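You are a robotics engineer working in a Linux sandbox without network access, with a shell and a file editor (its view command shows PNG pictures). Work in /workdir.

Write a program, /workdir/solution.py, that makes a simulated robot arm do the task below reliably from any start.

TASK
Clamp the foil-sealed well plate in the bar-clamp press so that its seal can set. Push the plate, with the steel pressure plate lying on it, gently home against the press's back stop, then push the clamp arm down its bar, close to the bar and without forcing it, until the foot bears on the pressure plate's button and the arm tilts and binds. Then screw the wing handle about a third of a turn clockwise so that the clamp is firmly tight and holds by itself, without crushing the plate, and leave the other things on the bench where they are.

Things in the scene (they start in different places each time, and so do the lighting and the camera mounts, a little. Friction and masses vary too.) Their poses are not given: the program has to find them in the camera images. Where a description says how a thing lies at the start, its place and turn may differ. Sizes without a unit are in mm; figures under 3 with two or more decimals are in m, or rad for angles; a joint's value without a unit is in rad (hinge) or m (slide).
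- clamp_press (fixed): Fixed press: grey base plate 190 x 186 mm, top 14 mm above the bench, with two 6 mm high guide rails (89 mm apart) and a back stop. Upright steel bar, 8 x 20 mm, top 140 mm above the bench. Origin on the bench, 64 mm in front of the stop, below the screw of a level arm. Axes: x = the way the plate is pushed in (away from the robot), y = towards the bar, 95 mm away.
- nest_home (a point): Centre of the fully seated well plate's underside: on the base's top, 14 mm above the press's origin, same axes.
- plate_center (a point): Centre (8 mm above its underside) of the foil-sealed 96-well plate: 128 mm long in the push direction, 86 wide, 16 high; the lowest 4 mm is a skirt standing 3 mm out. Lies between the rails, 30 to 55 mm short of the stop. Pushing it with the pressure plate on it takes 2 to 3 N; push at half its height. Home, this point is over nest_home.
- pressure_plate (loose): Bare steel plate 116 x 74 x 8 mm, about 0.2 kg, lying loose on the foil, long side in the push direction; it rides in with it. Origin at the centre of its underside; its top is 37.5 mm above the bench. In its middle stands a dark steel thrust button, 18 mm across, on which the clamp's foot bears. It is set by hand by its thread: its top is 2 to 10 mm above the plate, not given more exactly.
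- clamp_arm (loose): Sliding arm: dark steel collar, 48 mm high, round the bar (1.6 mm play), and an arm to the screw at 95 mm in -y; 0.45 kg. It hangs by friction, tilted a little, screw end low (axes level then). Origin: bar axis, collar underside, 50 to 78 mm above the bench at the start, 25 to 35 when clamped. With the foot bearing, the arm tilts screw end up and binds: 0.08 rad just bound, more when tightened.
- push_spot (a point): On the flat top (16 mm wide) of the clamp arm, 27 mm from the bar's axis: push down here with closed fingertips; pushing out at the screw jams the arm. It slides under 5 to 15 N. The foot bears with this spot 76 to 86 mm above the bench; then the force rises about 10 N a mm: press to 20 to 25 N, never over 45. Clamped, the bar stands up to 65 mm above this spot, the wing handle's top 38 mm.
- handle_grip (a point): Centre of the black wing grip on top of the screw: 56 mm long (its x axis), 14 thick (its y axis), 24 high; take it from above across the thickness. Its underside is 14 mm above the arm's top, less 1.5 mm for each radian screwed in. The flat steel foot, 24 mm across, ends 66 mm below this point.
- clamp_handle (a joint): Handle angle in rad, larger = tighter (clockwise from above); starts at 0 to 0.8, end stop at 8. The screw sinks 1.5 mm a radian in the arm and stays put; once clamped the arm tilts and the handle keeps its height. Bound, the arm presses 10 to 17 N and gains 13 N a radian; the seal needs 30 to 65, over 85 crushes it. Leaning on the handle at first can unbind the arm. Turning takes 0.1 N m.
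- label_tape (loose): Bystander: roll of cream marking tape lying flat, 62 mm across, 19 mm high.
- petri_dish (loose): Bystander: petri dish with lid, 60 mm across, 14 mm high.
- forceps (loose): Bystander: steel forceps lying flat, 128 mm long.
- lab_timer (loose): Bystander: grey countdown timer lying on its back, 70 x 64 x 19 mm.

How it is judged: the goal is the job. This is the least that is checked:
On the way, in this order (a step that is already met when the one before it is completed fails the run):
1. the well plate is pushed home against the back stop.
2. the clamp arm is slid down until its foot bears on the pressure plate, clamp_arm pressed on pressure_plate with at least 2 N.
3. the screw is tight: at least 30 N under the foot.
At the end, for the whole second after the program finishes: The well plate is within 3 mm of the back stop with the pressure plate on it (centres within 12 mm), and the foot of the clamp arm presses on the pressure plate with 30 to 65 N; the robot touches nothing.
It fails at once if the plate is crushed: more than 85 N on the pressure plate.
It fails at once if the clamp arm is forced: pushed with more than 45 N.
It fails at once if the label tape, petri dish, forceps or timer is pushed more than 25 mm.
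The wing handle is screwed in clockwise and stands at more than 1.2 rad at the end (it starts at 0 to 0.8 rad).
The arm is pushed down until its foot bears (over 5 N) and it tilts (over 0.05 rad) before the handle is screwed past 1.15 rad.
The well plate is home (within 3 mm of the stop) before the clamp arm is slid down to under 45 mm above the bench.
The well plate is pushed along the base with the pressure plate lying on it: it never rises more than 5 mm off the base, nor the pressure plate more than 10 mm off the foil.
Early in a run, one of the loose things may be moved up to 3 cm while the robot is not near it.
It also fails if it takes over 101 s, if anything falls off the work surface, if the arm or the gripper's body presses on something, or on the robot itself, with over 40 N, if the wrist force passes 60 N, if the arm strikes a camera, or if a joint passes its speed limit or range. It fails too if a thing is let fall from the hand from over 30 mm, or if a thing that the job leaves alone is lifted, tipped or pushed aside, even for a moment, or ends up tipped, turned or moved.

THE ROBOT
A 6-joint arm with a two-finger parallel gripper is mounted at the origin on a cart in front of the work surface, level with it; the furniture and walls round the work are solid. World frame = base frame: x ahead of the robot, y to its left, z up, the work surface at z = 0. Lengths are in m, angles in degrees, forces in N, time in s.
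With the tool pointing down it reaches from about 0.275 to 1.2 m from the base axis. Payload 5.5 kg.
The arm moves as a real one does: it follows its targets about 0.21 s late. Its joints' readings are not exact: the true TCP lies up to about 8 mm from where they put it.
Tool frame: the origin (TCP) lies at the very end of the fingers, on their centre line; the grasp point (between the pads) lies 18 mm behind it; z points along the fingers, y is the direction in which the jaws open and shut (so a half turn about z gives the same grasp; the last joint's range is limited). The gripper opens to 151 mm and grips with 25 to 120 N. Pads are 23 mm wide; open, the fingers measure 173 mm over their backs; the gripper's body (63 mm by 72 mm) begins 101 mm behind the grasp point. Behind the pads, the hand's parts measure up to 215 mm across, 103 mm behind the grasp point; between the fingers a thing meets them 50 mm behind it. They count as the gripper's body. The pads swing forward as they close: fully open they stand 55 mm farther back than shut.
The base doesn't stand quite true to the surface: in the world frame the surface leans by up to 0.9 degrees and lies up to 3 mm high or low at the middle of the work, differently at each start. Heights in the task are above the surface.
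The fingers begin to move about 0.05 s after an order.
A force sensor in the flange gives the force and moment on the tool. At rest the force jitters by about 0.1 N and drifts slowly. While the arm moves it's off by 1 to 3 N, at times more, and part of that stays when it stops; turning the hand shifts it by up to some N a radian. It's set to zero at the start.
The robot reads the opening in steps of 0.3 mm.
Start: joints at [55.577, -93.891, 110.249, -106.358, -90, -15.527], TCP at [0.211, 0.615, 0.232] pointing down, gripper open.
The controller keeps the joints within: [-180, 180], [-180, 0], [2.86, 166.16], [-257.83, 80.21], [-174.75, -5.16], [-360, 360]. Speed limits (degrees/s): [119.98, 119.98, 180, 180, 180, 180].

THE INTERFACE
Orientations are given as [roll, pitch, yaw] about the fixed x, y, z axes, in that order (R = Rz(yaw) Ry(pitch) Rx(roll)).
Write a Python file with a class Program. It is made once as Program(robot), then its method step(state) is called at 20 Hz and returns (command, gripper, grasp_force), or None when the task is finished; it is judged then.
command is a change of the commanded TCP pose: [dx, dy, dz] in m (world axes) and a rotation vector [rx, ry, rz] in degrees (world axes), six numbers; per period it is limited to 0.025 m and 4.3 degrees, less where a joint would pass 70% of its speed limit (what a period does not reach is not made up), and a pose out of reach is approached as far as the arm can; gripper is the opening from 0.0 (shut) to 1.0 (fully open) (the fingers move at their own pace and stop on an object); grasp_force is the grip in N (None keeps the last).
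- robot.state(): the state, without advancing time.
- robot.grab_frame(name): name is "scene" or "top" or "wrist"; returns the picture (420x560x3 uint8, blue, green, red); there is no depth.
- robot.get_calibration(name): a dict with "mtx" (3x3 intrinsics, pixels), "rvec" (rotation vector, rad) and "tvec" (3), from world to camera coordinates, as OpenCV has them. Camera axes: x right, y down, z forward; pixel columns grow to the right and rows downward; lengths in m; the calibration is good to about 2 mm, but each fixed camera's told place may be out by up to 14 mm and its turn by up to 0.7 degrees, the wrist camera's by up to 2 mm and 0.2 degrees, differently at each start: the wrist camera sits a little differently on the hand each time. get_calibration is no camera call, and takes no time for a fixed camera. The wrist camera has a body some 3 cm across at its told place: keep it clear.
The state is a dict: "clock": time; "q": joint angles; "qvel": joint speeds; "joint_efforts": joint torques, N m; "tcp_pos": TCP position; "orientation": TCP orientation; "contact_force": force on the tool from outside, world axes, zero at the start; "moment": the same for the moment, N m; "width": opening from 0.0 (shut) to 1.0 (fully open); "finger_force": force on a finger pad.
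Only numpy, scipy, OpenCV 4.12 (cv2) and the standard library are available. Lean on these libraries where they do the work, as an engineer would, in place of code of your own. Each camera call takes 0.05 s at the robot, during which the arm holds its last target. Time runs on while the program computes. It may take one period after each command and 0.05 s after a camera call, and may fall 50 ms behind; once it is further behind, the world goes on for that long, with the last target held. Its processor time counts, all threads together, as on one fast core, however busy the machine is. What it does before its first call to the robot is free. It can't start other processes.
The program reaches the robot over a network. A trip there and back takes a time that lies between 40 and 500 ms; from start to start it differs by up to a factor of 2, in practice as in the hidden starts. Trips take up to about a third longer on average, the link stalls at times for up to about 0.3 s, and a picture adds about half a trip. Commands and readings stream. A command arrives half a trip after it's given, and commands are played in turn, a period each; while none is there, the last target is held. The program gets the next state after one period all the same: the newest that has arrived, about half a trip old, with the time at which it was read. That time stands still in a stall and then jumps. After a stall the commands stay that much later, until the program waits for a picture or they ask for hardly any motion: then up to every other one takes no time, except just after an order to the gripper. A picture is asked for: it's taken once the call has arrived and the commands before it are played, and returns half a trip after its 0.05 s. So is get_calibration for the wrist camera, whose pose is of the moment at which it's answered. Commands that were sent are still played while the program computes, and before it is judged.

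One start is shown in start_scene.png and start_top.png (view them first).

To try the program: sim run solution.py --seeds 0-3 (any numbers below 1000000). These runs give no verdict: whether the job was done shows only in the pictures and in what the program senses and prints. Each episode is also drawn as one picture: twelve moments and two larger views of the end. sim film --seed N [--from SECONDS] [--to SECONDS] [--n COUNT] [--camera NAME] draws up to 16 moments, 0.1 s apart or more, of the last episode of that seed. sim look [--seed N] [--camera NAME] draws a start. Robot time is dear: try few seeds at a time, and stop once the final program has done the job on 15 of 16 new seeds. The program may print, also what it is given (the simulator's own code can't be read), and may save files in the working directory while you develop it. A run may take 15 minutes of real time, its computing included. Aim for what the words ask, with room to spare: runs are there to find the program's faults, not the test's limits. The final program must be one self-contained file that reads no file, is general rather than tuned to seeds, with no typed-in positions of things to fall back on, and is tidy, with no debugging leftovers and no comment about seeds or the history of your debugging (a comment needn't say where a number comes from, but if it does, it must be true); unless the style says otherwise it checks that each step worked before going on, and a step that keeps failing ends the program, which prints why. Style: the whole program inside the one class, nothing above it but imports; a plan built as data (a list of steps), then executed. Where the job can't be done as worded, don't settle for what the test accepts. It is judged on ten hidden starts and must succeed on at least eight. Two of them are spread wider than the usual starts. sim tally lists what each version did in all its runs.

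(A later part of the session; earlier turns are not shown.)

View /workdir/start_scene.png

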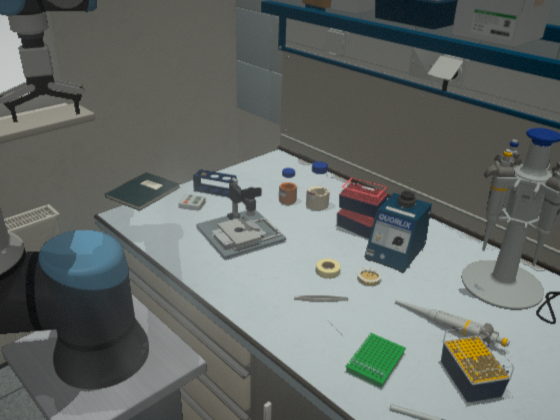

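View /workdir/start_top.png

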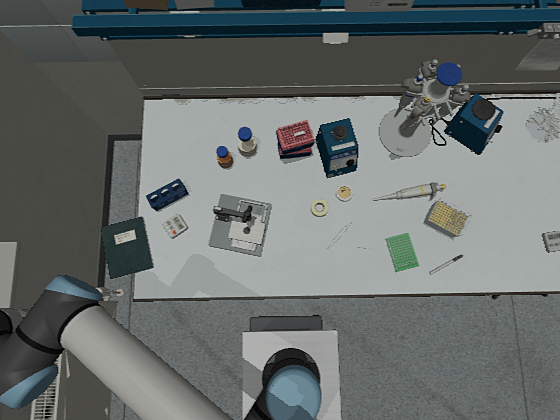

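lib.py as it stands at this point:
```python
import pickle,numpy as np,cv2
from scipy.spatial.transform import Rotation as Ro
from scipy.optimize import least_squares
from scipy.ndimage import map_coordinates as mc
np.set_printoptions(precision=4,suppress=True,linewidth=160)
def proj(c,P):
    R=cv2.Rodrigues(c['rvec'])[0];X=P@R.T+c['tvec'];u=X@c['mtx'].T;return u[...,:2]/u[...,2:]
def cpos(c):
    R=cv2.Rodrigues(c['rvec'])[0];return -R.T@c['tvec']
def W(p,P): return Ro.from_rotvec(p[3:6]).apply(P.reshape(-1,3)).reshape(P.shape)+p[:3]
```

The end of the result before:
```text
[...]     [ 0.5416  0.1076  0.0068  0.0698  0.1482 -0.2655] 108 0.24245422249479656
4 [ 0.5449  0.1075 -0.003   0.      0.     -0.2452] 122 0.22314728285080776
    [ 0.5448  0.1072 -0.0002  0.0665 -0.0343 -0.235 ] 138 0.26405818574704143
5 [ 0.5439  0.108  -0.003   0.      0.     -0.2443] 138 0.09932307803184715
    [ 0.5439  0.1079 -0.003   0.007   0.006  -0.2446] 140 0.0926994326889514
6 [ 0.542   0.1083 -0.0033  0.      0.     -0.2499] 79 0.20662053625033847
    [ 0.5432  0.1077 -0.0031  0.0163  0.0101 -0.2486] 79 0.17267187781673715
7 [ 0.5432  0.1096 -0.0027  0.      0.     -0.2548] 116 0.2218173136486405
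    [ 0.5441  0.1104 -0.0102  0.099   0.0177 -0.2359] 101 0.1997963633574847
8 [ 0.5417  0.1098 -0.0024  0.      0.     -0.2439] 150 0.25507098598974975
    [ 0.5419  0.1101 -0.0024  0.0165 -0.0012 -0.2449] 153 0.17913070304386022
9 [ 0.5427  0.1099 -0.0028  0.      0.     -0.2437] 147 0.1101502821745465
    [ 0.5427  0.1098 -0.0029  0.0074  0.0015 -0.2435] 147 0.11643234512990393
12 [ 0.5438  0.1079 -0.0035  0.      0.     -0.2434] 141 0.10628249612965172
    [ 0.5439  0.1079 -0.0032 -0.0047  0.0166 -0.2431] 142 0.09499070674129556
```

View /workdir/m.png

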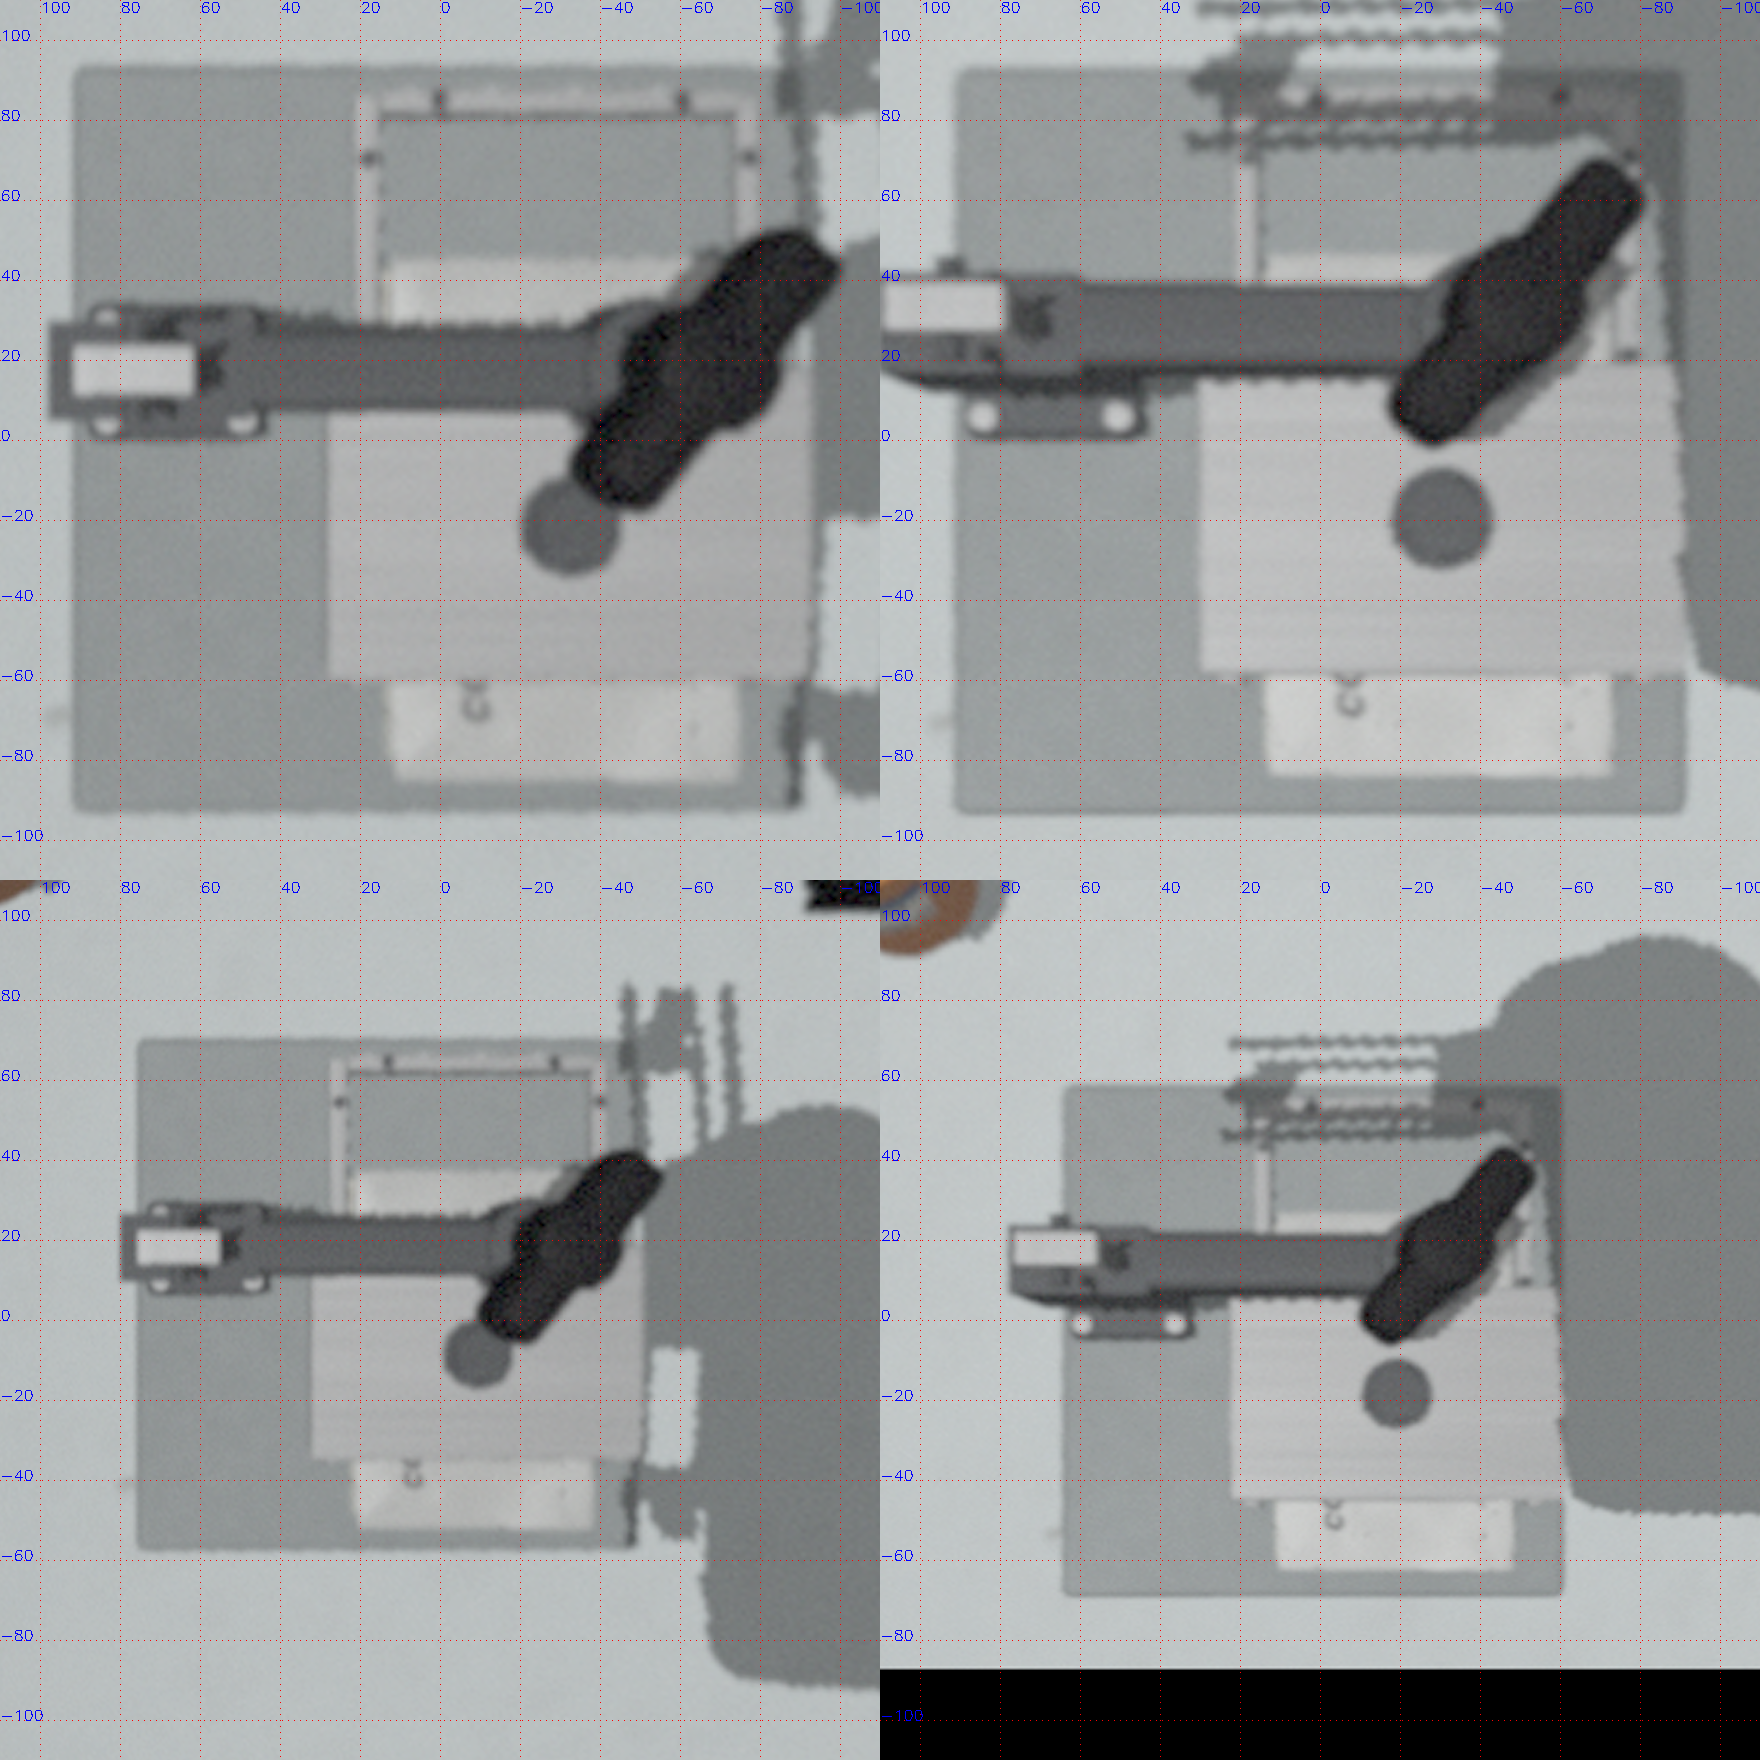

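```bash
cd /workdir; cat > a.py <<'E'
from lib import *
o,l=pickle.load(open('d/ex0.pkl','rb'))
def rows(st):
    R=Ro.from_euler('xyz',st['orientation'],degrees=True).as_matrix();return R
S=[x[3] for x in o]
A=np.vstack([np.c_[rows(s),np.eye(3)] for s in S]);F=np.concatenate([s['contact_force'] for s in S])
x=np.linalg.lstsq(A,F)[0];print(x);print((A@x-F).reshape(-1,3).round(2))
for s in S: print(rows(s).T@s['moment'], rows(s)[2])
e=np.array([np.r_[s['clock'],s['contact_force']-np.c_[rows(s),np.eye(3)]@x,rows(s).T@s['moment']] for s in l])
print(e[::6].round(2)); print(np.unique(np.diff(e[:,0]).round(2),return_counts=True))
def z(i):
    a=o[i][1][190:420,130:400].astype('f4')/255
    return (cv2.resize(a**0.5,None,fx=3,fy=3,interpolation=cv2.INTER_CUBIC).clip(0,1)*255).astype('u1')
def y(i):
    a=o[i][1][30:200,200:335].astype('f4')/255
    return (cv2.resize(a**0.7,None,fx=6,fy=6,interpolation=cv2.INTER_CUBIC).clip(0,1)*255).astype('u1')
cv2.imwrite('m.png',np.vstack([np.hstack([z(12),z(14)]),np.hstack([y(11),y(13)])]))
E
python3 a.py
```

View /workdir/m.png

```text
[ 8.9577 -1.2164  1.1431 -1.8072 -8.5925  1.0307]
[[-0.18  0.24 -0.14]
 [ 0.35  0.1   0.15]
 [ 0.19  0.29 -0.16]
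 [ 0.01 -0.23 -0.18]
 [ 0.17  0.03 -0.16]
 [-0.25  0.06 -0.1 ]
 [-0.34  0.2   0.23]
 [ 0.12  0.4   0.18]
 [ 0.03  0.05  0.1 ]
 [-0.12 -0.06  0.04]
 [-0.36  0.04 -0.24]
 [ 0.01 -0.02 -0.18]
 [ 0.31 -0.3   0.22]
 [ 0.14 -0.26  0.18]
 [-0.03 -0.3  -0.01]
 [-0.06 -0.24  0.05]]
[ 0.0025 -0.0024  0.0006] [ 0.  0. -1.]
[ 0.0617  0.0061 -0.0001] [ 0.  0. -1.]
[0.0161 1.3298 0.0009] [-0.4226 -0.     -0.9063]
[ 0.2279  1.4188 -0.0041] [-0.4226  0.     -0.9063]
[0.3311 1.625  0.0428] [-0.4226 -0.     -0.9063]
[0.3381 0.3066 0.0526] [-0.  0. -1.]
[0.336  2.2913 0.0244] [-0.6428  0.     -0.7661]
[0.2761 2.0568 0.1053] [-0.5    0.    -0.866]
[0.083  2.1182 0.1591] [-0.5    0.    -0.866]
[0.0383 0.6067 0.1607] [-0.  0. -1.]
[0.0347 0.6037 0.1632] [-0. -0. -1.]
[0.0342 0.6066 0.1655] [ 0.  0. -1.]
[0.3381 0.3203 0.0544] [-0.  0. -1.]
[0.3299 0.3206 0.0524] [-0.  0. -1.]
[0.3327 0.3201 0.0515] [ 0.  0. -1.]
[0.3292 0.3121 0.0499] [ 0. -0. -1.]
[[ 0.    0.06 -0.28  0.11 -0.    0.   -0.  ]
 [ 0.47 -0.17 -0.17  0.09  0.02  0.01 -0.  ]
 [ 0.78 -1.09  0.57  0.37  0.06  0.06 -0.  ]
 [ 1.08 -0.54  0.94  0.18  0.07  0.04  0.  ]
 [ 1.38 -0.39  1.32 -1.01  0.05  0.03 -0.  ]
 [ 1.67  0.31 -0.12 -0.02  0.06  0.04  0.  ]
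 [ 1.98 -0.16 -0.58  0.05  0.04  0.02  0.01]
 [ 2.28  0.44  0.74  0.52  0.05  0.01 -0.  ]
 [ 2.57  0.03 -0.3   0.54  0.03  0.01  0.  ]
 [ 2.88  0.31 -0.65 -0.21  0.02 -0.    0.01]
 [ 3.17 -0.57 -0.15 -0.82  0.02 -0.01  0.  ]
 [ 3.47 -0.33  0.1   0.03  0.03 -0.01 -0.  ]
 [ 3.78  0.17 -0.87  0.4   0.02 -0.04 -0.01]
 [ 4.07  0.02 -0.36  0.82  0.02 -0.03  0.  ]
 [ 4.38 -0.29  0.03 -0.35  0.03 -0.02  0.  ]
 [ 4.68 -0.28 -0.02 -0.37  0.05  0.    0.  ]
 [ 5.32 -0.25 -0.28 -0.26  0.06 -0.03  0.  ]
 [ 5.62 -1.11 -1.56  0.16  0.04 -0.04 -0.01]
 [ 5.91  0.93  0.77  0.46 -0.03  1.25 -0.  ]
 [ 6.22  0.11 -0.5   0.07 -0.    1.37 -0.01]
 [ 6.52 -0.09 -0.23 -0.24  0.01  1.32  0.  ]
 [ 7.16  0.37  0.32  0.43 -0.03  1.34  0.  ]
 [ 7.46  0.32  0.69 -0.01 -0.02  1.35  0.01]
 [ 7.76 -0.11  0.82  0.52  0.1   1.37 -0.01]
 [ 8.04 -0.33  0.32 -0.33  0.23  1.38 -0.01]
 [ 8.36 -0.33 -0.78  0.24  0.25  1.4  -0.01]
 [ 8.65  0.06 -0.22 -0.1   0.23  1.41 -0.  ]
 [ 9.29  0.15  0.04 -0.07  0.23  1.41 -0.01]
 [ 9.6   0.45 -0.53  0.74  0.26  1.42 -0.  ]
 [ 9.9  -0.79  0.81 -0.24  0.25  1.48  0.01]
 [10.19 -0.55  0.97  0.18  0.35  1.54  0.02]
 [10.51 -0.1  -0.63  0.16  0.4   1.6   0.03]
 [10.81 -0.2  -0.25  0.22  0.34  1.61  0.04]
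 [11.42 -0.05  0.01  0.06  0.34  1.62  0.04]
 [11.74 -1.81 -1.11  0.04  0.36  1.86  0.04]
 [12.03  0.07 -1.18 -0.54  0.31  0.82  0.05]
 [12.34  0.86  0.07  0.1   0.34  0.24  0.06]
 [12.63  0.07  0.1   0.33  0.34  0.3   0.05]
 [13.28  0.34 -0.01 -0.13  0.33  0.3   0.05]
 [13.58  1.83 -0.87 -0.4   0.35  0.24  0.04]
 [13.88 -0.34  0.08  0.19  0.33  1.09  0.04]
 [14.18 -1.15  0.76  0.22  0.33  2.07  0.03]
 [14.48 -0.31 -0.16 -0.17  0.33  2.36  0.03]
 [14.78  0.07 -0.15 -0.18  0.33  2.3   0.02]
 [15.43  0.17 -0.15 -0.26  0.34  2.3   0.03]
 [15.72  0.66  0.58 -0.12  0.24  2.35  0.04]
 [16.03  0.4  -0.18  0.05  0.25  2.25  0.06]
 [16.33  0.29 -0.49  0.08  0.29  2.11  0.09]
 [16.63  0.39 -0.31 -0.09  0.35  2.03  0.1 ]
 [16.93  0.43 -0.5  -0.21  0.28  2.06  0.11]
 [17.23  0.03 -0.5   0.03  0.29  2.05  0.12]
 [17.89 -0.08  0.65 -0.31  0.2   2.07  0.1 ]
 [18.18 -1.08 -0.78 -0.89  0.17  2.11  0.12]
 [18.48 -0.17 -0.98 -0.74  0.18  2.11  0.13]
 [18.78  0.51 -0.05  0.69  0.18  2.11  0.15]
 [19.09  0.18 -0.68 -0.31  0.11  2.12  0.16]
 [19.39 -0.    0.03 -0.07  0.07  2.12  0.15]
 [20.05 -0.21 -0.4  -0.35  0.07  2.14  0.15]
 [20.34 -0.2  -2.45 -0.16  0.1   2.08  0.16]
 [20.65  1.02  0.49 -0.28  0.12  0.82  0.16]
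 [20.95 -0.12  0.39 -0.12  0.04  0.54  0.16]
 [21.25  0.23 -0.1   0.08  0.05  0.6   0.17]
 [21.88  0.02 -0.2  -0.13  0.04  0.6   0.17]
 [22.15 -0.17  0.14  0.14  0.03  0.6   0.16]
 [22.48  0.41  0.03  0.03  0.05  0.61  0.17]
 [22.77  0.03 -0.01  0.23  0.04  0.59  0.16]
 [23.08  0.    0.11  0.07  0.04  0.59  0.17]
 [23.38  0.01  0.17  0.04  0.03  0.6   0.16]
 [23.68 -0.02 -0.13  0.38  0.03  0.6   0.16]
 [23.98 -0.05 -0.06  0.26  0.04  0.61  0.16]
 [24.98  0.06  0.01  0.27  0.03  0.61  0.16]
 [25.29  0.17 -0.    0.17  0.02  0.58  0.16]
 [25.59  0.86 -0.12 -0.31  0.07  0.58  0.15]
 [25.88  0.14  0.28  0.06  0.13  0.58  0.15]
 [26.19 -0.94 -0.16 -1.    0.2   0.54  0.13]
 [26.49  0.34  0.44  0.8   0.28  0.48  0.11]
 [26.78 -0.47 -0.78 -0.28  0.33  0.41  0.09]
 [26.92  0.11  0.55 -0.51  0.34  0.37  0.08]
 [27.39  0.1   0.2  -0.56  0.33  0.3   0.05]
 [27.68 -0.1   0.09 -0.48  0.33  0.32  0.06]
 [28.78 -0.19  0.18 -0.02  0.33  0.32  0.06]
 [29.08 -0.03  0.05  0.01  0.33  0.33  0.05]
 [29.38 -0.06 -0.02 -0.23  0.34  0.32  0.06]
 [29.68 -0.23  0.13 -0.09  0.33  0.32  0.06]
 [29.98 -0.15  0.39  0.01  0.33  0.32  0.06]]
(array([0.  , 0.01, 0.02, 0.03, 0.04, 0.05, 0.06, 0.07, 0.1 , 0.11, 0.13, 0.22, 0.23, 0.38, 0.39, 0.4 , 0.41, 0.85, 0.88]), array([ 11,   1,   4,  26, 105, 211, 117,  17,   1,   1,   1,   1,   2,   3,   1,   3,   2,   1,   1]))
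```

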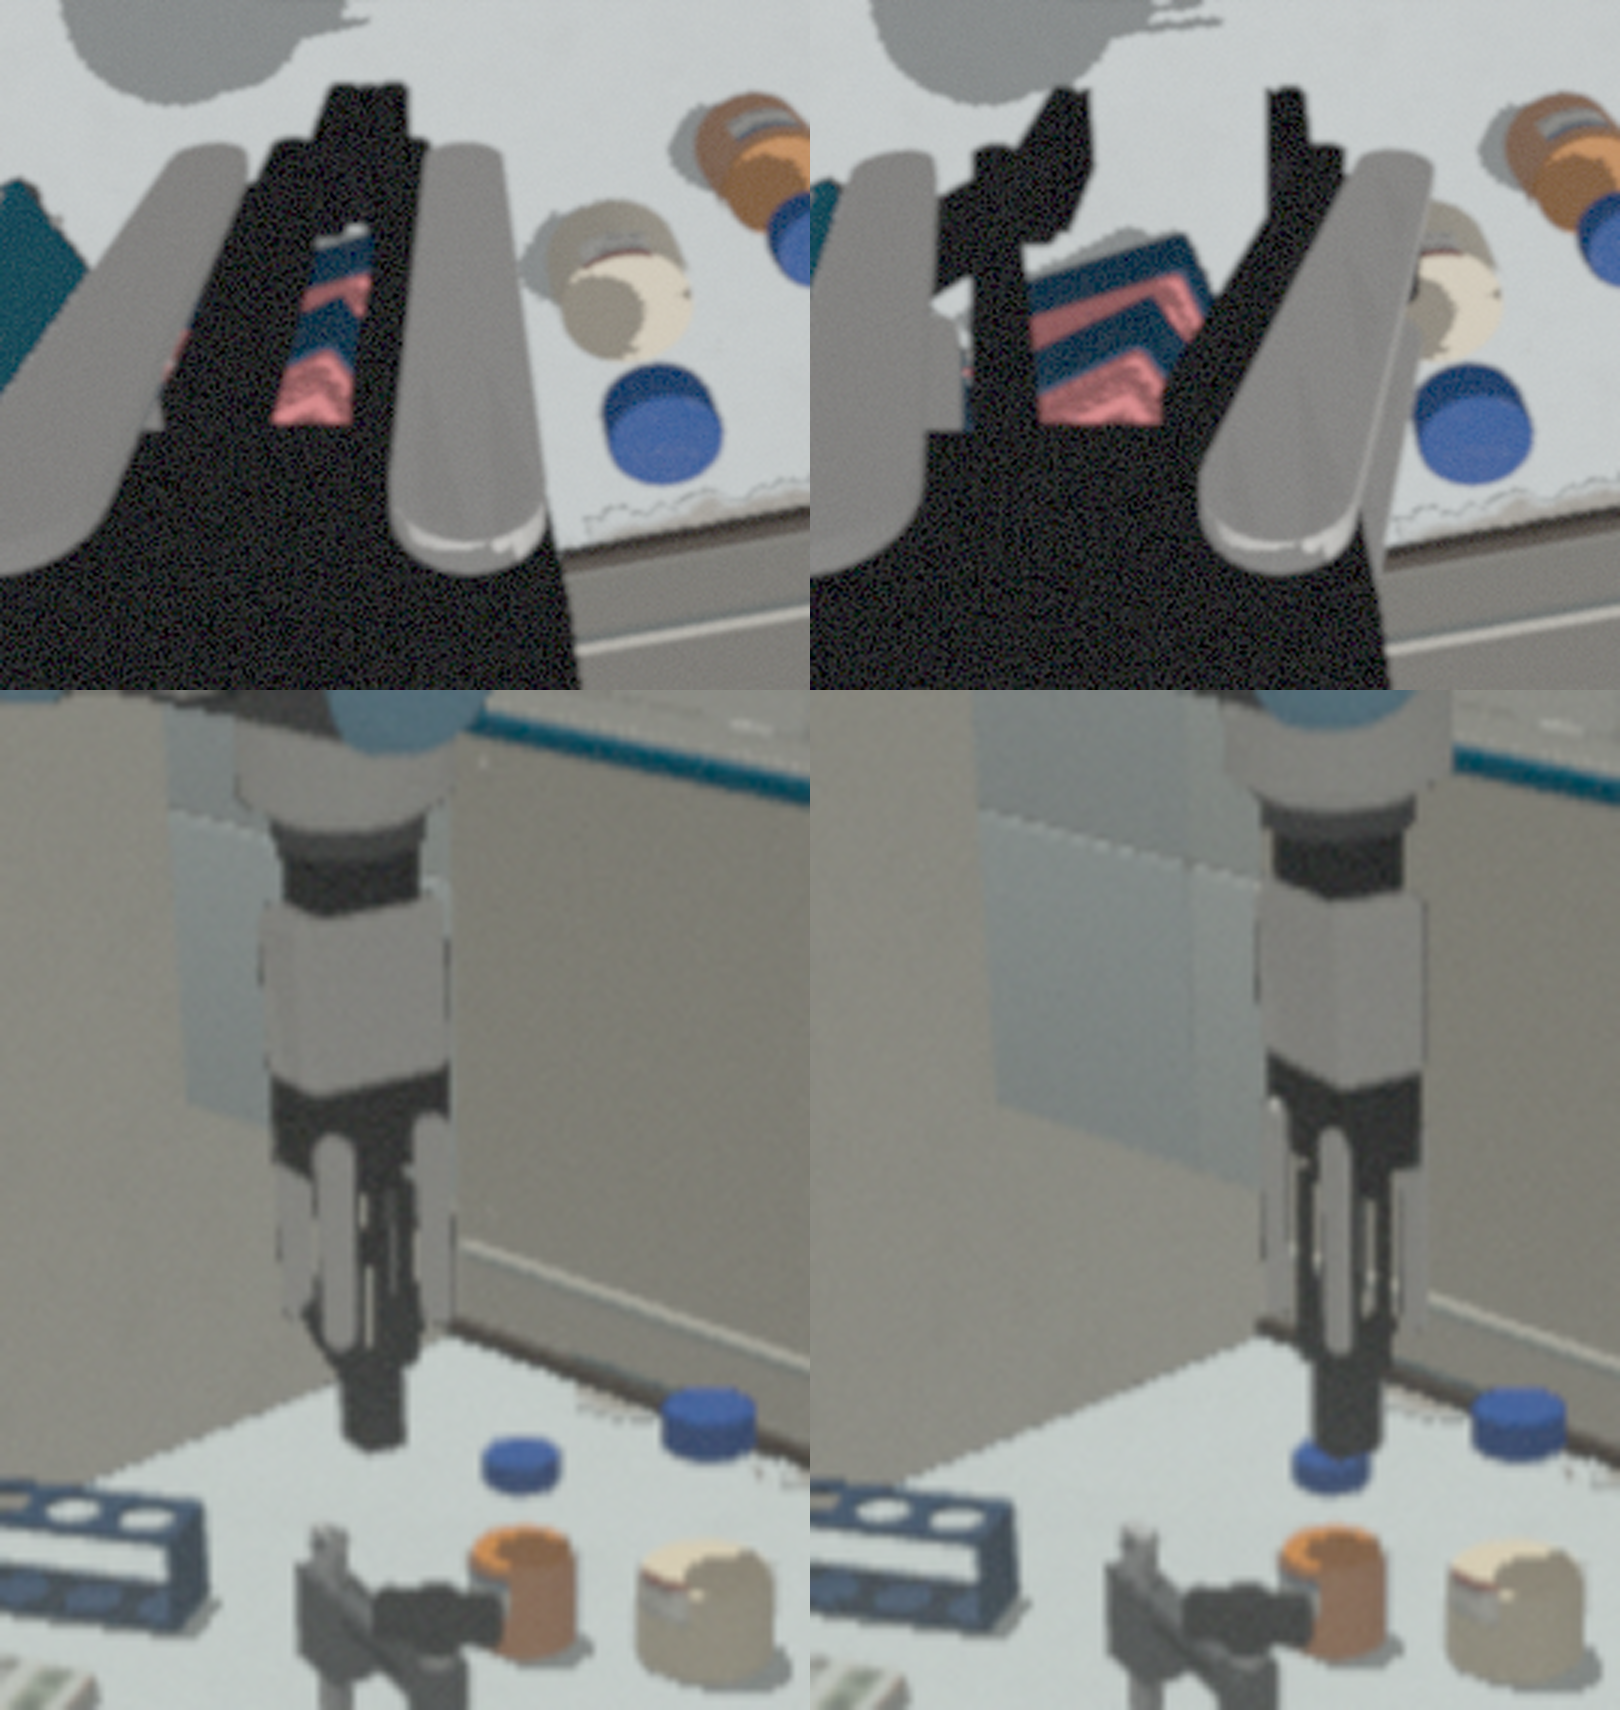

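```bash
cd /workdir; cat > solution.py <<'E'
import cv2
import numpy as np
from scipy.ndimage import map_coordinates
from scipy.optimize import least_squares
from scipy.spatial.transform import Rotation


class Program:
    """Seats a well plate in the bar-clamp press, slides the clamp arm down and tightens it.

    Units are m, rad, N and s. Places are in the press's frame unless called world.
    Each step of the plan is a generator of motion commands; it raises Failed if its check fails.
    """

    class Failed(Exception):
        """A step did not reach its result."""

    PERIOD = 0.05
    TIME_LIMIT = 97.0

    # The press and what lies in it. A box is (centre, half sizes).
    BASE = (np.array([-0.0175, 0.029, 0.007]), np.array([0.095, 0.093, 0.007]))
    BAR_TOP = (np.array([0.0, 0.095, 0.140]), np.array([0.004, 0.010, 0.0]))
    WING_HALF = np.array([0.028, 0.007, 0.012])
    FOIL_HALF_LENGTH = 0.061
    FOIL_Z = 0.0295
    BUTTON_RADIUS = 0.009
    BUTTON_Z = 0.0435
    WIDEST_GAP = 0.055
    SPOT_Y = 0.0665
    SPOT_START_Z = 0.126
    SPOT_BEARING_Z = (0.076, 0.086)
    HANDLE_ABOVE_SPOT = 0.026
    HANDLE_ABOVE_PIVOT = 0.050
    HANGING_TILT = -0.033
    BOUND_TILT = 0.08
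    TILT_PER_TURN = 0.0015 / 0.095

    # The hand and how it is used.
    TIP_HALF_WIDTH = 0.0115
    FULL_OPENING = 0.151
    GRIP_FORCE = 30.0
    TRAVEL_Z = 0.19
    PUSH_Z = 0.0215
    PUSH_LEAN = np.radians(7)
    SEAT_FORCE = 7.0
    BIND_FORCE = 22.0
    TURN = 2.3

    def __init__(self, robot):
        self.robot = robot
        self.plan = [
            # (what, step, tries)
            ("find the press", self.find_press, 3),
            ("measure the press", self.measure_press, 2),
            ("push the plate home", self.seat_plate, 2),
            ("slide the clamp arm down", self.bind_arm, 2),
            ("tighten the handle", self.tighten, 2),
        ]
        self.commands = self.execute()
        self.state = None
        self.stale = 0
        self.pos = self.rot = None      # commanded TCP pose, world
        self.opening = 1.0
        self.rest_readings = []         # (tool rotation, force) with the hand free and still
        self.tool_bias = np.zeros(3)
        self.force_zero = np.zeros(3)
        self.press = None               # world position and rotation vector
        self.mount = np.zeros(6)        # correction of the wrist camera's told pose
        self.shots = []
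        self.plate_x = None
        self.handle = None              # x, y, z and clockwise angle
        self.spot_z = None
        self.goal_angle = None

    # ---------------------------------------------------------------- execution

    def step(self, state):
        if self.state is None:
            self.pos = np.array(state["tcp_pos"])
            self.rot = self.tool_rotation(state)
        else:
            self.stale = self.stale + 1 if state["clock"] <= self.state["clock"] else 0
        self.state = state
        if state["clock"] > self.TIME_LIMIT:
            print("Stopped: out of time.")
            return None
        command = next(self.commands, None)
        return None if command is None else (command, self.opening, self.GRIP_FORCE)

    def execute(self):
        for what, action, tries in self.plan:
            for attempt in range(1, tries + 1):
                try:
                    yield from action()
                    break
                except self.Failed as why:
                    print(f"Try {attempt} to {what} failed: {why}.")
                    yield from self.rise()
            else:
                print(f"Stopped: could not {what}.")
                return
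        print(f"Done after {self.state['clock']:.1f} s.")

    def require(self, condition, why):
        if not condition:
            raise self.Failed(why)

    # ---------------------------------------------------------------- steps

    def find_press(self):
        yield from self.rest()
        self.press, score = self.match_press(self.shoot("top"))
        print(f"Press near {self.press[:2].round(3)}, match {score:.2f}.")
        self.require(score > 0.45, "nothing in the top view looks like it")

    def measure_press(self):
        """Two views a quarter turn apart give the press's pose and the camera's mounting error."""
        self.opening = 1.0
        self.shots = []
        yield from self.look((-0.012, 0.072), np.pi / 2, 0.17)
        self.press = self.search_base(self.shots[-1])
        self.fit_press()
        yield from self.look((-0.060, 0.030), np.pi, 0.17)
        self.fit_press()
        self.plate_x = self.find_plate(self.shots)
        button = self.find_button(self.shots[-1])
        self.handle = self.find_handle(self.shots, self.HANGING_TILT, (0.120, 0.165))
        print(f"Plate {-1e3 * self.plate_x:.1f} mm from home, button at {(1e3 * button).round(1)} mm, "
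              f"handle at {(1e3 * self.handle[:3]).round(1)} mm and {self.handle[3]:.2f} rad.")

    def seat_plate(self):
        rot = self.hand(np.pi, self.PUSH_LEAN)
        forward = self.press_rotation().apply([1, 0, 0])
        reach = self.FOIL_HALF_LENGTH + self.TIP_HALF_WIDTH
        start_x = min(self.plate_x, -0.03) - reach - 0.014
        self.opening = 0.0
        yield from self.move(self.world([start_x, 0, self.TRAVEL_Z]), rot)
        yield from self.move(self.world([start_x, 0, 0.05]), rot)
        yield from self.rest()
        self.require(self.state["width"] < 0.02, "the fingers are not shut")
        blocked = yield from self.advance(self.world([start_x, 0, self.PUSH_Z]), 0.02, 6.0)
        self.require(not blocked, "something is in the way behind the plate")
        yield from self.settle()
        seated = yield from self.advance(self.world([-reach - 0.006, 0, self.PUSH_Z]), 0.018, 10.0)
        if not seated:
            seated = yield from self.advance(self.world([-reach + 0.006, 0, self.PUSH_Z]), 0.002, self.SEAT_FORCE)
        yield from self.wait(0.4)
        force = -self.force() @ forward
        short = -reach - self.local(self.state["tcp_pos"])[0]
        yield from self.move(self.pos - 0.012 * forward, rot, 0.04)
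        yield from self.rise()
        yield from self.look((-0.060, 0.030), np.pi, self.TRAVEL_Z)
        self.plate_x = self.find_plate(self.shots[-1:])
        print(f"Plate stopped with {force:.1f} N, {1e3 * short:.1f} mm from home by touch "
              f"and {-1e3 * self.plate_x:.1f} mm by sight.")
        self.require(seated, "the back stop was not felt")
        self.require(abs(self.plate_x) < 0.002, "the plate is not at the stop")

    def bind_arm(self):
        rot = self.hand(np.pi / 2, self.HANGING_TILT)
        up = self.press_rotation().apply([0, 0, 1])
        low, high = self.SPOT_BEARING_Z

        def spot(z):
            return self.world([0, self.SPOT_Y, z])

        self.opening = 0.0
        yield from self.move(spot(self.TRAVEL_Z), rot)
        yield from self.move(spot(self.handle[2] - self.HANDLE_ABOVE_SPOT + 0.008), rot, 0.08)
        yield from self.rest()
        yield from self.advance(spot(high + 0.008), 0.007, self.BIND_FORCE)
        bound = yield from self.advance(spot(low - 0.008), 0.003, self.BIND_FORCE, ease=0.15)
        yield from self.wait(0.6)
        force = self.force() @ up
        self.spot_z = self.local(self.state["tcp_pos"])[2]
        yield from self.move(self.pos + 0.006 * up, rot, 0.01)
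        yield from self.rise()
        print(f"Arm pressed with {force:.1f} N, push spot at {1e3 * self.spot_z:.1f} mm.")
        self.require(bound, "the foot met nothing")
        self.require(self.spot_z < high + 0.004, "the arm jammed on the bar")
        yield from self.look((0.0, 0.020), np.pi / 2, 0.16)

    def tighten(self):
        yield from self.look((0.0, 0.004), np.pi - self.handle[3], 0.16)
        self.fit_press()
        z = self.spot_z + self.HANDLE_ABOVE_SPOT
        self.handle = self.find_handle(self.shots[-2:], self.BOUND_TILT, (z - 0.004, z + 0.010))
        print(f"Handle at {(1e3 * self.handle[:3]).round(1)} mm and {self.handle[3]:.2f} rad.")
        before = self.handle.copy()

        frame = self.press_rotation() * self.handle_rotation(self.handle[3], self.BOUND_TILT)
        rot = frame * Rotation.from_euler("y", np.pi)
        axis = frame.apply([0, 0, 1])
        grip = self.world(self.handle[:3]) - 0.009 * axis
        self.opening = 0.04 / self.FULL_OPENING
        yield from self.move(grip + 0.055 * axis, rot)
        yield from self.move(grip + 0.028 * axis, rot, 0.06)
        yield from self.rest()
        blocked = yield from self.advance(grip, 0.018, 5.0)
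        self.require(not blocked, "the fingers landed on the handle")
        yield from self.settle()
        for self.opening in np.linspace(0.028, 0.010, 70) / self.FULL_OPENING:
            yield self.comply()
        self.opening = 0.0
        for _ in range(20):
            yield self.comply()
        print(f"Grip {1e3 * self.state['width'] * self.FULL_OPENING:.1f} mm.")
        lean = self.press_rotation().apply([-1, 0, 0])
        toward_bar = self.press_rotation().apply([0, 1, 0])
        for share in self.profile(160):
            tilt = share * self.TURN * self.TILT_PER_TURN
            spin = self.rot.apply([0, 0, share * self.TURN])
            yield self.comply(tilt * (self.HANDLE_ABOVE_PIVOT - 0.009) * toward_bar, spin + tilt * lean)
        for _ in range(15):
            yield self.comply()
        self.opening = 0.04 / self.FULL_OPENING
        yield from self.wait(1.0)
        yield from self.move(self.pos - self.rot.apply([0, 0, 0.04]), self.rot, 0.08)
        yield from self.look((0.0, 0.020), np.pi / 2, 0.16)
        self.handle = self.find_handle(self.shots[-1:], self.BOUND_TILT + self.TURN * self.TILT_PER_TURN,
                                       (before[2] - 0.001, before[2] + 0.001))
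        print(f"Handle at {(1e3 * self.handle[:3]).round(1)} mm and {self.handle[3]:.2f} rad.")

    # ---------------------------------------------------------------- frames

    @staticmethod
    def tool_rotation(state):
        return Rotation.from_euler("xyz", state["orientation"], degrees=True)

    @staticmethod
    def transform(pose, points):
        return np.asarray(points) @ cv2.Rodrigues(pose[3:])[0].T + pose[:3]

    @staticmethod
    def handle_rotation(angle, tilt):
        return Rotation.from_euler("zx", [-angle, -tilt])

    def press_rotation(self):
        return Rotation.from_rotvec(self.press[3:])

    def world(self, points):
        return self.transform(self.press, points)

    def local(self, point):
        return self.press_rotation().inv().apply(point - self.press[:3])

    def hand(self, yaw, lean=0.0):
        """World rotation of the hand pointing down, its top leaning towards its camera's side."""
        return self.press_rotation() * Rotation.from_euler("xyz", [np.pi, lean, yaw])

    # ---------------------------------------------------------------- motion and force

    def command(self, shift=(0.0, 0.0, 0.0), turn=(0.0, 0.0, 0.0)):
        self.pos = self.pos + shift
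        self.rot = Rotation.from_rotvec(turn) * self.rot
        return np.r_[shift, np.degrees(turn)]

    @staticmethod
    def profile(periods):
        """Shares of a motion, one for each period, with a smooth start and end."""
        u = np.linspace(0, 1, periods + 1)
        return np.diff(u * u * (3 - 2 * u))

    def wait(self, seconds):
        for _ in range(round(seconds / self.PERIOD)):
            yield self.command()

    def move(self, pos, rot, speed=0.28):
        shift, turn = pos - self.pos, (rot * self.rot.inv()).as_rotvec()
        seconds = 1.5 * max(np.linalg.norm(shift) / speed, np.linalg.norm(turn) / 1.2, 0.3)
        for share in self.profile(int(np.ceil(seconds / self.PERIOD))):
            yield self.command(share * shift, share * turn)

    def rise(self):
        """Straight up to the height at which the hand clears the press."""
        yield from self.move(np.r_[self.pos[:2], max(self.pos[2], self.TRAVEL_Z)], self.rot, 0.2)

    def settle(self):
        for _ in range(50):
            yield self.command()
            off = np.linalg.norm(self.state["tcp_pos"] - self.pos)
            if off < 2e-4 and (self.tool_rotation(self.state) * self.rot.inv()).magnitude() < 1e-3:
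                return
        self.pos, self.rot = np.array(self.state["tcp_pos"]), self.tool_rotation(self.state)
        raise self.Failed("the hand did not reach its place")

    def rest(self):
        """Comes to rest touching nothing and zeroes the force, part of whose bias turns with the hand."""
        yield from self.settle()
        readings = []
        for _ in range(5):
            yield self.command()
            readings.append(self.state["contact_force"])
        reading = np.mean(readings[1:], axis=0)
        self.rest_readings.append((self.rot.as_matrix(), reading))
        design = np.vstack([np.c_[rot, np.eye(3)] for rot, _ in self.rest_readings])
        forces = np.concatenate([force for _, force in self.rest_readings])
        self.tool_bias = np.linalg.lstsq(design, forces, rcond=0.02)[0][:3]
        self.force_zero = reading - self.rot.apply(self.tool_bias)

    def force(self):
        return self.state["contact_force"] - self.tool_rotation(self.state).apply(self.tool_bias) - self.force_zero

    def advance(self, goal, speed, limit, ease=None):
        """Moves straight to a world point; returns True if it stopped at a resistance of `limit`.

        With `ease` (mm/s per N) it slows as the limit nears. It waits while readings are stale.
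        """
        direction = (goal - self.pos) / np.linalg.norm(goal - self.pos)
        while (left := (goal - self.pos) @ direction) > 1e-6:
            spare = limit + self.force() @ direction
            if spare <= 0:
                return True
            pace = speed if ease is None else np.clip(1e-3 * ease * spare, 0.0005, speed)
            if self.stale > 1:
                pace = 0.0
            yield self.command(min(left, pace * self.PERIOD) * direction)
        return False

    def comply(self, shift=0.0, turn=(0.0, 0.0, 0.0)):
        """A command that also gives way to the force on the hand."""
        force = self.force()
        give = 1e-4 * (force - np.clip(force, -0.7, 0.7)) * (self.stale < 2)
        return self.command(shift + np.clip(give, -0.002, 0.002) * self.PERIOD, turn)

    # ---------------------------------------------------------------- pictures

    def shoot(self, camera):
        grey = self.robot.grab_frame(camera).astype(np.float32).mean(axis=2)
        told = self.robot.get_calibration(camera)
        return {"grey": cv2.GaussianBlur(grey, (0, 0), 0.6), "mtx": np.array(told["mtx"]),
                "pose": np.r_[np.ravel(told["tvec"]), np.ravel(told["rvec"])]}

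    def look(self, spot, yaw, height):
        """Takes a picture with the wrist camera straight above a spot and the TCP at a height."""
        if not self.shots:
            yield from self.settle()
            told = self.robot.get_calibration("wrist")
            eye = -Rotation.from_rotvec(np.ravel(told["rvec"])).inv().apply(np.ravel(told["tvec"]))
            self.eye_offset = self.rot.inv().apply(eye - self.pos)
        rot = self.hand(yaw)
        yield from self.move(self.world([*spot, height]) - rot.apply(self.eye_offset * [1, 1, 0]), rot)
        yield from self.rest()
        self.shots.append(self.shoot("wrist"))

    def project(self, shot, points, mount=None):
        seen = self.transform(self.mount if mount is None else mount, self.transform(shot["pose"], points))
        return (seen @ shot["mtx"].T)[..., :2] / seen[..., 2:]

    def eye(self, shot):
        """World position of the camera that took a shot."""
        return -Rotation.from_rotvec(shot["pose"][3:]).inv().apply(shot["pose"][:3])

    @staticmethod
    def sample(shot, pixels, order=1):
        return map_coordinates(shot["grey"], [pixels[..., 1], pixels[..., 0]], order=order, mode="nearest")

    def contrast(self, shot, points, normals, step):
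        """Log ratio of the brightness just ahead of world points to that just behind them."""
        ahead, behind = (self.sample(shot, self.project(shot, points + s * normals)) for s in (step, -step))
        return np.log((ahead + 6) / (behind + 6))

    @staticmethod
    def outline(half, eye, along_x, along_y):
        """Points and outward normals on the silhouette of an upright box about the origin.

        `along_x` and `along_y` are the places of the points on the sides that run that way.
        """
        points, normals = [], []
        for axis, places in ((1, along_x), (0, along_y)):
            for sign in (1, -1):
                side = np.zeros((len(places), 3))
                side[:, axis] = sign * half[axis]
                side[:, 1 - axis] = places
                side[:, 2] = -half[2] if sign * eye[axis] > half[axis] else half[2]
                points.append(side)
                normals.append(np.tile(sign * np.eye(3)[axis], (len(places), 1)))
        return np.vstack(points), np.vstack(normals)

    def find_edges(self, shot, points, normals, reach):
        """Finds the strongest rise in brightness within `reach` pixels along each world normal.

        Returns the edges' pixels, their normals in the picture and which of them were found.
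        """
        pixels = self.project(shot, points)
        along = self.project(shot, points + 1e-3 * np.cross(normals, [0, 0, 1])) - pixels
        across = along[:, ::-1] * [1, -1] / np.linalg.norm(along, axis=1, keepdims=True)
        outward = self.project(shot, points + 1e-3 * normals) - pixels
        across *= np.sign((across * outward).sum(axis=1, keepdims=True))
        offsets = np.arange(-reach - 0.7, reach + 0.71, 0.1)
        profiles = self.sample(shot, pixels[:, None] + offsets[:, None] * across[:, None], order=3)
        rise = profiles[:, 14:] - profiles[:, :-14]
        best = rise.argmax(axis=1)
        inside = ((pixels > 3) & (pixels < np.array(shot["grey"].shape[::-1]) - 4)).all(axis=1)
        found = inside & (rise.max(axis=1) > 4) & (best > 0) & (best < rise.shape[1] - 1)
        return pixels + offsets[best + 7, None] * across, across, found

    def fit_edges(self, shots, model, place, start, prior, spread, reaches):
        """Fits parameters to edges in several shots; also returns the share of edges that agree.

        model(shot, x) gives the model's points and normals; place(x) its world pose and the mount.
        """
        x = start
        for reach in reaches:
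            seen = []
            pose = place(x)[0]
            for shot in shots:
                points, normals = model(shot, x)
                turned = Rotation.from_rotvec(pose[3:]).apply(normals)
                pixels, across, found = self.find_edges(shot, self.transform(pose, points), turned, reach)
                seen.append((shot, points[found], pixels[found], across[found], len(points)))

            def misses(x):
                pose, mount = place(x)
                return np.concatenate([
                    ((self.project(shot, self.transform(pose, points), mount) - pixels) * across).sum(axis=1)
                    for shot, points, pixels, across, _ in seen])

            def residuals(x):
                miss = misses(x) / (0.15 * reach)
                return np.r_[0.5 * np.sign(miss) * np.sqrt(np.log1p(miss ** 2)), (x - prior) / spread]

            x = least_squares(residuals, x, x_scale=spread, max_nfev=15).x
        return x, np.sum(np.abs(misses(x)) < 0.8) / sum(entry[-1] for entry in seen)

    # ---------------------------------------------------------------- finding things

    def match_press(self, shot):
        """Rough pose of the press: templates of its base and of its arm, each matched at its own height."""
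        cell = 0.003
        grid = np.stack(np.meshgrid(np.arange(0.2, 1.0, cell), np.arange(-0.6, 0.7, cell), indexing="ij"), -1)
        layers = [  # height, background, (x from, x to, y from, y to, brightness)...
            (0.014, 1.0, [(-0.112, 0.078, -0.064, 0.122, 0.7), (-0.10, 0.0, -0.045, 0.045, 0.95),
                          (-0.05, -0.035, -0.008, 0.008, 0.5), (-0.012, 0.035, 0.0, 0.12, 0.5)]),
            (0.110, 1.0, [(-0.010, 0.010, 0.0, 0.11, 0.3), (-0.022, 0.022, -0.012, 0.012, 0.1)])]
        views = [self.sample(shot, self.project(shot, np.dstack([grid, np.full(grid.shape[:2], z)])))
                 for z, _, _ in layers]
        span = cell * np.arange(-52, 53)
        patch = np.stack(np.meshgrid(span, span, [0.0], indexing="ij"), -1)[:, :, 0]
        best = (None, -1.0)
        for yaw in np.radians(np.arange(-48, 49, 4)):
            x, y, _ = np.moveaxis(self.transform(np.r_[0, 0, 0, 0, 0, -yaw], patch), -1, 0)
            x, y = x + self.BASE[0][0], y + self.BASE[0][1]
            score = 0.0
            for view, (_, background, boxes), crop in zip(views, layers, (8, 22)):
                template = np.full(x.shape, background, np.float32)
                for x0, x1, y0, y1, brightness in boxes:
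                    template[(x > x0) & (x < x1) & (y > y0) & (y < y1)] = brightness
                inner = (slice(crop, -crop),) * 2
                score = score + cv2.matchTemplate(view[inner], template[inner], cv2.TM_CCOEFF_NORMED) / 2
            i, j = np.unravel_index(score.argmax(), score.shape)
            if score[i, j] > best[1]:
                origin = grid[i + 52, j + 52] - Rotation.from_euler("z", yaw).apply(self.BASE[0])[:2]
                best = (np.r_[origin, 0, 0, 0, yaw], score[i, j])
        return best

    def base_outline(self, shot, count):
        centre, half = self.BASE
        places = np.linspace(-0.085, 0.085, count)
        points, normals = self.outline(half, self.local(self.eye(shot)) - centre, places, places)
        return points + centre, normals

    def search_base(self, shot):
        """The pose near the rough one at which the base's outline stands out most."""
        points, normals = self.base_outline(shot, 12)
        span = np.arange(-0.042, 0.043, 0.003)
        shifts = np.stack(np.meshgrid(span, span, [0.0]), -1).reshape(-1, 1, 3)
        best = (None, -1.0)
        for yaw in np.radians(np.arange(-8, 9, 2)):
            pose = self.press + [0, 0, 0, 0, 0, yaw]
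            turned = Rotation.from_rotvec(pose[3:]).apply(normals)
            rise = self.contrast(shot, self.transform(pose, points) + shifts, turned, 0.003)
            score = np.clip(rise, -0.1, 0.15).mean(axis=1)
            if score.max() > best[1]:
                best = (pose + np.r_[shifts[score.argmax(), 0], 0, 0, 0], score.max())
        return best[0]

    def fit_press(self):
        """Refines the press's pose and the camera's mount on the base and the bar's top in all shots."""
        def base(shot, _):
            return self.base_outline(shot, 30)

        def base_and_bar(shot, _):
            centre, half = self.BAR_TOP
            top, outward = self.outline(half, centre, np.linspace(-0.002, 0.002, 6), np.linspace(-0.008, 0.008, 10))
            points, normals = self.base_outline(shot, 30)
            return np.vstack([points, top + centre]), np.vstack([normals, -outward])

        prior = np.r_[self.press[:2], 0, 0, 0, self.press[5], np.zeros(6)]
        spread = np.r_[0.05, 0.05, 0.01, 0.008, 0.008, 0.1, [0.0012] * 3, [0.002] * 3]
        x = np.r_[self.press, self.mount]
        for model, reaches in ((base, (6, 3)), (base_and_bar, (3, 1.5))):
            x, share = self.fit_edges(self.shots, model, lambda x: (x[:6], x[6:]), x, prior, spread, reaches)
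        self.require(share > 0.45, "the press's outline does not fit the pictures")
        self.press, self.mount = x[:6], x[6:]

    def find_plate(self, shots):
        """The well plate's x, from the two bright ends of its foil."""
        places = np.arange(-0.075, 0.006, 0.00025)
        score = np.zeros(len(places))
        for shot in shots:
            for end in (-1, 1):
                points = np.stack(np.meshgrid(places + end * self.FOIL_HALF_LENGTH, np.linspace(-0.036, 0.036, 25),
                                              [self.FOIL_Z], indexing="ij"), -1)[:, :, 0]
                inward = self.press_rotation().apply([-end, 0, 0])
                score += np.clip(self.contrast(shot, self.world(points), inward, 0.001), -0.2, 0.2).mean(axis=1)
        return places[score.argmax()]

    def find_button(self, shot):
        angles = np.linspace(0, 2 * np.pi, 24, endpoint=False)
        ring = np.c_[np.cos(angles), np.sin(angles), 0 * angles]
        centres = np.stack(np.meshgrid(np.arange(-0.09, 0.0, 0.001), np.arange(-0.035, 0.035, 0.001),
                                       [self.BUTTON_Z]), -1).reshape(-1, 1, 3)
        rise = self.contrast(shot, self.world(centres + self.BUTTON_RADIUS * ring),
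                             self.press_rotation().apply(ring), 0.0012)
        return centres[np.minimum(rise, 0.8).mean(axis=1).argmax(), 0, :2]

    def find_handle(self, shots, tilt, heights):
        """The black wing's centre and clockwise angle (up to half turns), given the arm's tilt."""
        def place(x):
            rot = self.press_rotation() * self.handle_rotation(x[3], tilt)
            return np.r_[self.world(x[:3]), rot.as_rotvec()], self.mount

        def model(shot, x):
            eye = self.handle_rotation(x[3], tilt).inv().apply(self.local(self.eye(shot)) - x[:3])
            wings = np.linspace(0.014, 0.022, 6)
            return self.outline(self.WING_HALF, eye, np.r_[-wings, wings], np.linspace(-0.002, 0.002, 5))

        def score(x):
            pose, total = place(x)[0], 0.0
            for shot in shots:
                points, normals = model(shot, x)
                rise = self.contrast(shot, self.transform(pose, points),
                                     Rotation.from_rotvec(pose[3:]).apply(normals), 0.003)
                total += np.minimum(rise, 1.0).mean()
            return total

        rough = max((np.r_[0, self.HANDLE_ABOVE_PIVOT * tilt, z, angle]
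                     for z in np.arange(*heights, 0.006) for angle in np.arange(-0.3, np.pi - 0.3, 0.1)), key=score)
        spread = np.array([0.005, 0.005, (heights[1] - heights[0]) / 2, 0.2])
        x, share = self.fit_edges(shots, model, place, rough, rough, spread, (5, 3, 2))
        self.require(share > 0.5, "the handle's outline does not fit the pictures")
        return x
E
cat > devtail.py <<'E'

import pickle as _pk, time as _t
_B=Program
class Program(_B):
    def __init__(s,r):
        super().__init__(r); s.L=[]; s.S=[]; s.id='%d'%(_t.time()*1000)
    def shoot(s,c):
        x=super().shoot(c); x['st']=s.state; x['cam']=c; s.S.append(x); return x
    def fit_edges(s,*a):
        x,sh=super().fit_edges(*a); print('   fit',s.state['clock'],np.round(x*1e3,1).tolist(),round(sh,2)); return x,sh
    def step(s,st):
        c=super().step(st)
        if s.press is not None:
            Ri=s.press_rotation().inv()
            s.L.append(np.r_[st['clock'],s.local(s.pos)*1e3,s.local(st['tcp_pos'])*1e3,Ri.apply(s.force()),s.tool_rotation(st).inv().apply(st['moment']),st['width']*151,st['finger_force'],st['q'][5],s.opening*151])
        if c is None:
            _pk.dump(dict(L=np.array(s.L),S=s.S,press=s.press,mount=s.mount),open('d/run_%s.pkl'%s.id,'wb')); print('log',s.id)
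        return c
E
cat > a.py <<'E'
from lib import *
import time
from solution import Program
o,l=pickle.load(open('d/ex0.pkl','rb'))
class Rb:
    def grab_frame(s,n): return s.im
    def get_calibration(s,n): return s.c
r=Rb();P=Program(r)
def shot(im,c): r.im=im;r.c=c;return P.shoot('x')
for f in [f'pics/look_{i}.png' for i in range(1,7)]+['start_top.png']:
    t=time.time();print(P.match_press(shot(cv2.imread(f),o[0][2])),time.time()-t)
P.press,_=P.match_press(shot(o[0][1],o[0][2]))
S={i:shot(o[i][1],o[i][2]) for i in (1,5,9,12,2,4)}
t=time.time();P.press=P.search_base(S[1]);print(P.press,time.time()-t)
for ids in ((1,),(1,5),(1,5,9),(1,9),(5,9),(1,5)):
    P.shots=[S[i] for i in ids];t=time.time();P.fit_press();print(ids,P.press*1e3,P.mount*1e3,time.time()-t)
t=time.time();print(P.find_plate(P.shots),P.find_button(S[5]),P.find_handle(P.shots,-.033,(.12,.165)),time.time()-t)
E
python3 a.py
```

```text
(array([ 0.5621,  0.076 ,  0.    ,  0.    ,  0.    , -0.2094]), np.float32(0.719121)) 0.5066497325897217
(array([0.6058, 0.1149, 0.    , 0.    , 0.    , 0.2793]), np.float32(0.6916935)) 0.2858874797821045
(array([ 0.5883,  0.1218,  0.    ,  0.    ,  0.    , -0.1396]), np.float32(0.7013824)) 0.16637682914733887
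(array([0.6515, 0.0473, 0.    , 0.    , 0.    , 0.0698]), np.float32(0.71573555)) 0.16873741149902344
(array([ 0.5274,  0.1588,  0.    ,  0.    ,  0.    , -0.0698]), np.float32(0.72970855)) 0.16377997398376465
(array([0.5445, 0.1   , 0.    , 0.    , 0.    , 0.    ]), np.float32(0.72865075)) 0.15784621238708496
(array([ 0.5283,  0.1578,  0.    ,  0.    ,  0.    , -0.1396]), np.float32(0.7019143)) 0.15915155410766602
[ 0.5501  0.073   0.      0.      0.     -0.2443] 0.09456825256347656
(1,) [ 551.9498   74.3272   -3.1055    2.0212    4.9843 -243.6493] [ 0.0009 -0.0163  0.0418  0.0968 -0.3048 -0.1135] 0.20229434967041016
(1, 5) [ 552.4236   76.1812   -2.9847    2.0822    4.7521 -243.5537] [ 0.0094  1.0315  0.4283 -0.865  -0.3805 -0.143 ] 0.319014310836792
(1, 5, 9) [ 552.262    75.9414   -2.7958    1.6733    3.0934 -243.5852] [ 0.4811  1.5369  0.6153  0.0818 -1.0899 -0.4531] 0.43051743507385254
(1, 9) [ 552.2549   75.9115   -2.7704    1.5452    2.9992 -243.5208] [ 0.4925  1.4497  0.5824 -0.1485 -1.1914 -0.4924] 0.27370119094848633
(5, 9) [ 552.3615   75.944    -2.6978    1.7409    2.3589 -243.5935] [ 0.344   1.5498  0.6187  0.298  -0.6083 -0.2603] 0.25005102157592773
(1, 5) [ 552.1813   76.0527   -3.0395    2.2994    4.1351 -243.7007] [ 0.353   1.319   0.5365 -0.7033 -0.6806 -0.2889] 0.30551934242248535
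-0.038249999999999965 [-0.011  0.003] [ 0.0006 -0.0029  0.1338  0.6888] 0.599320650100708
```

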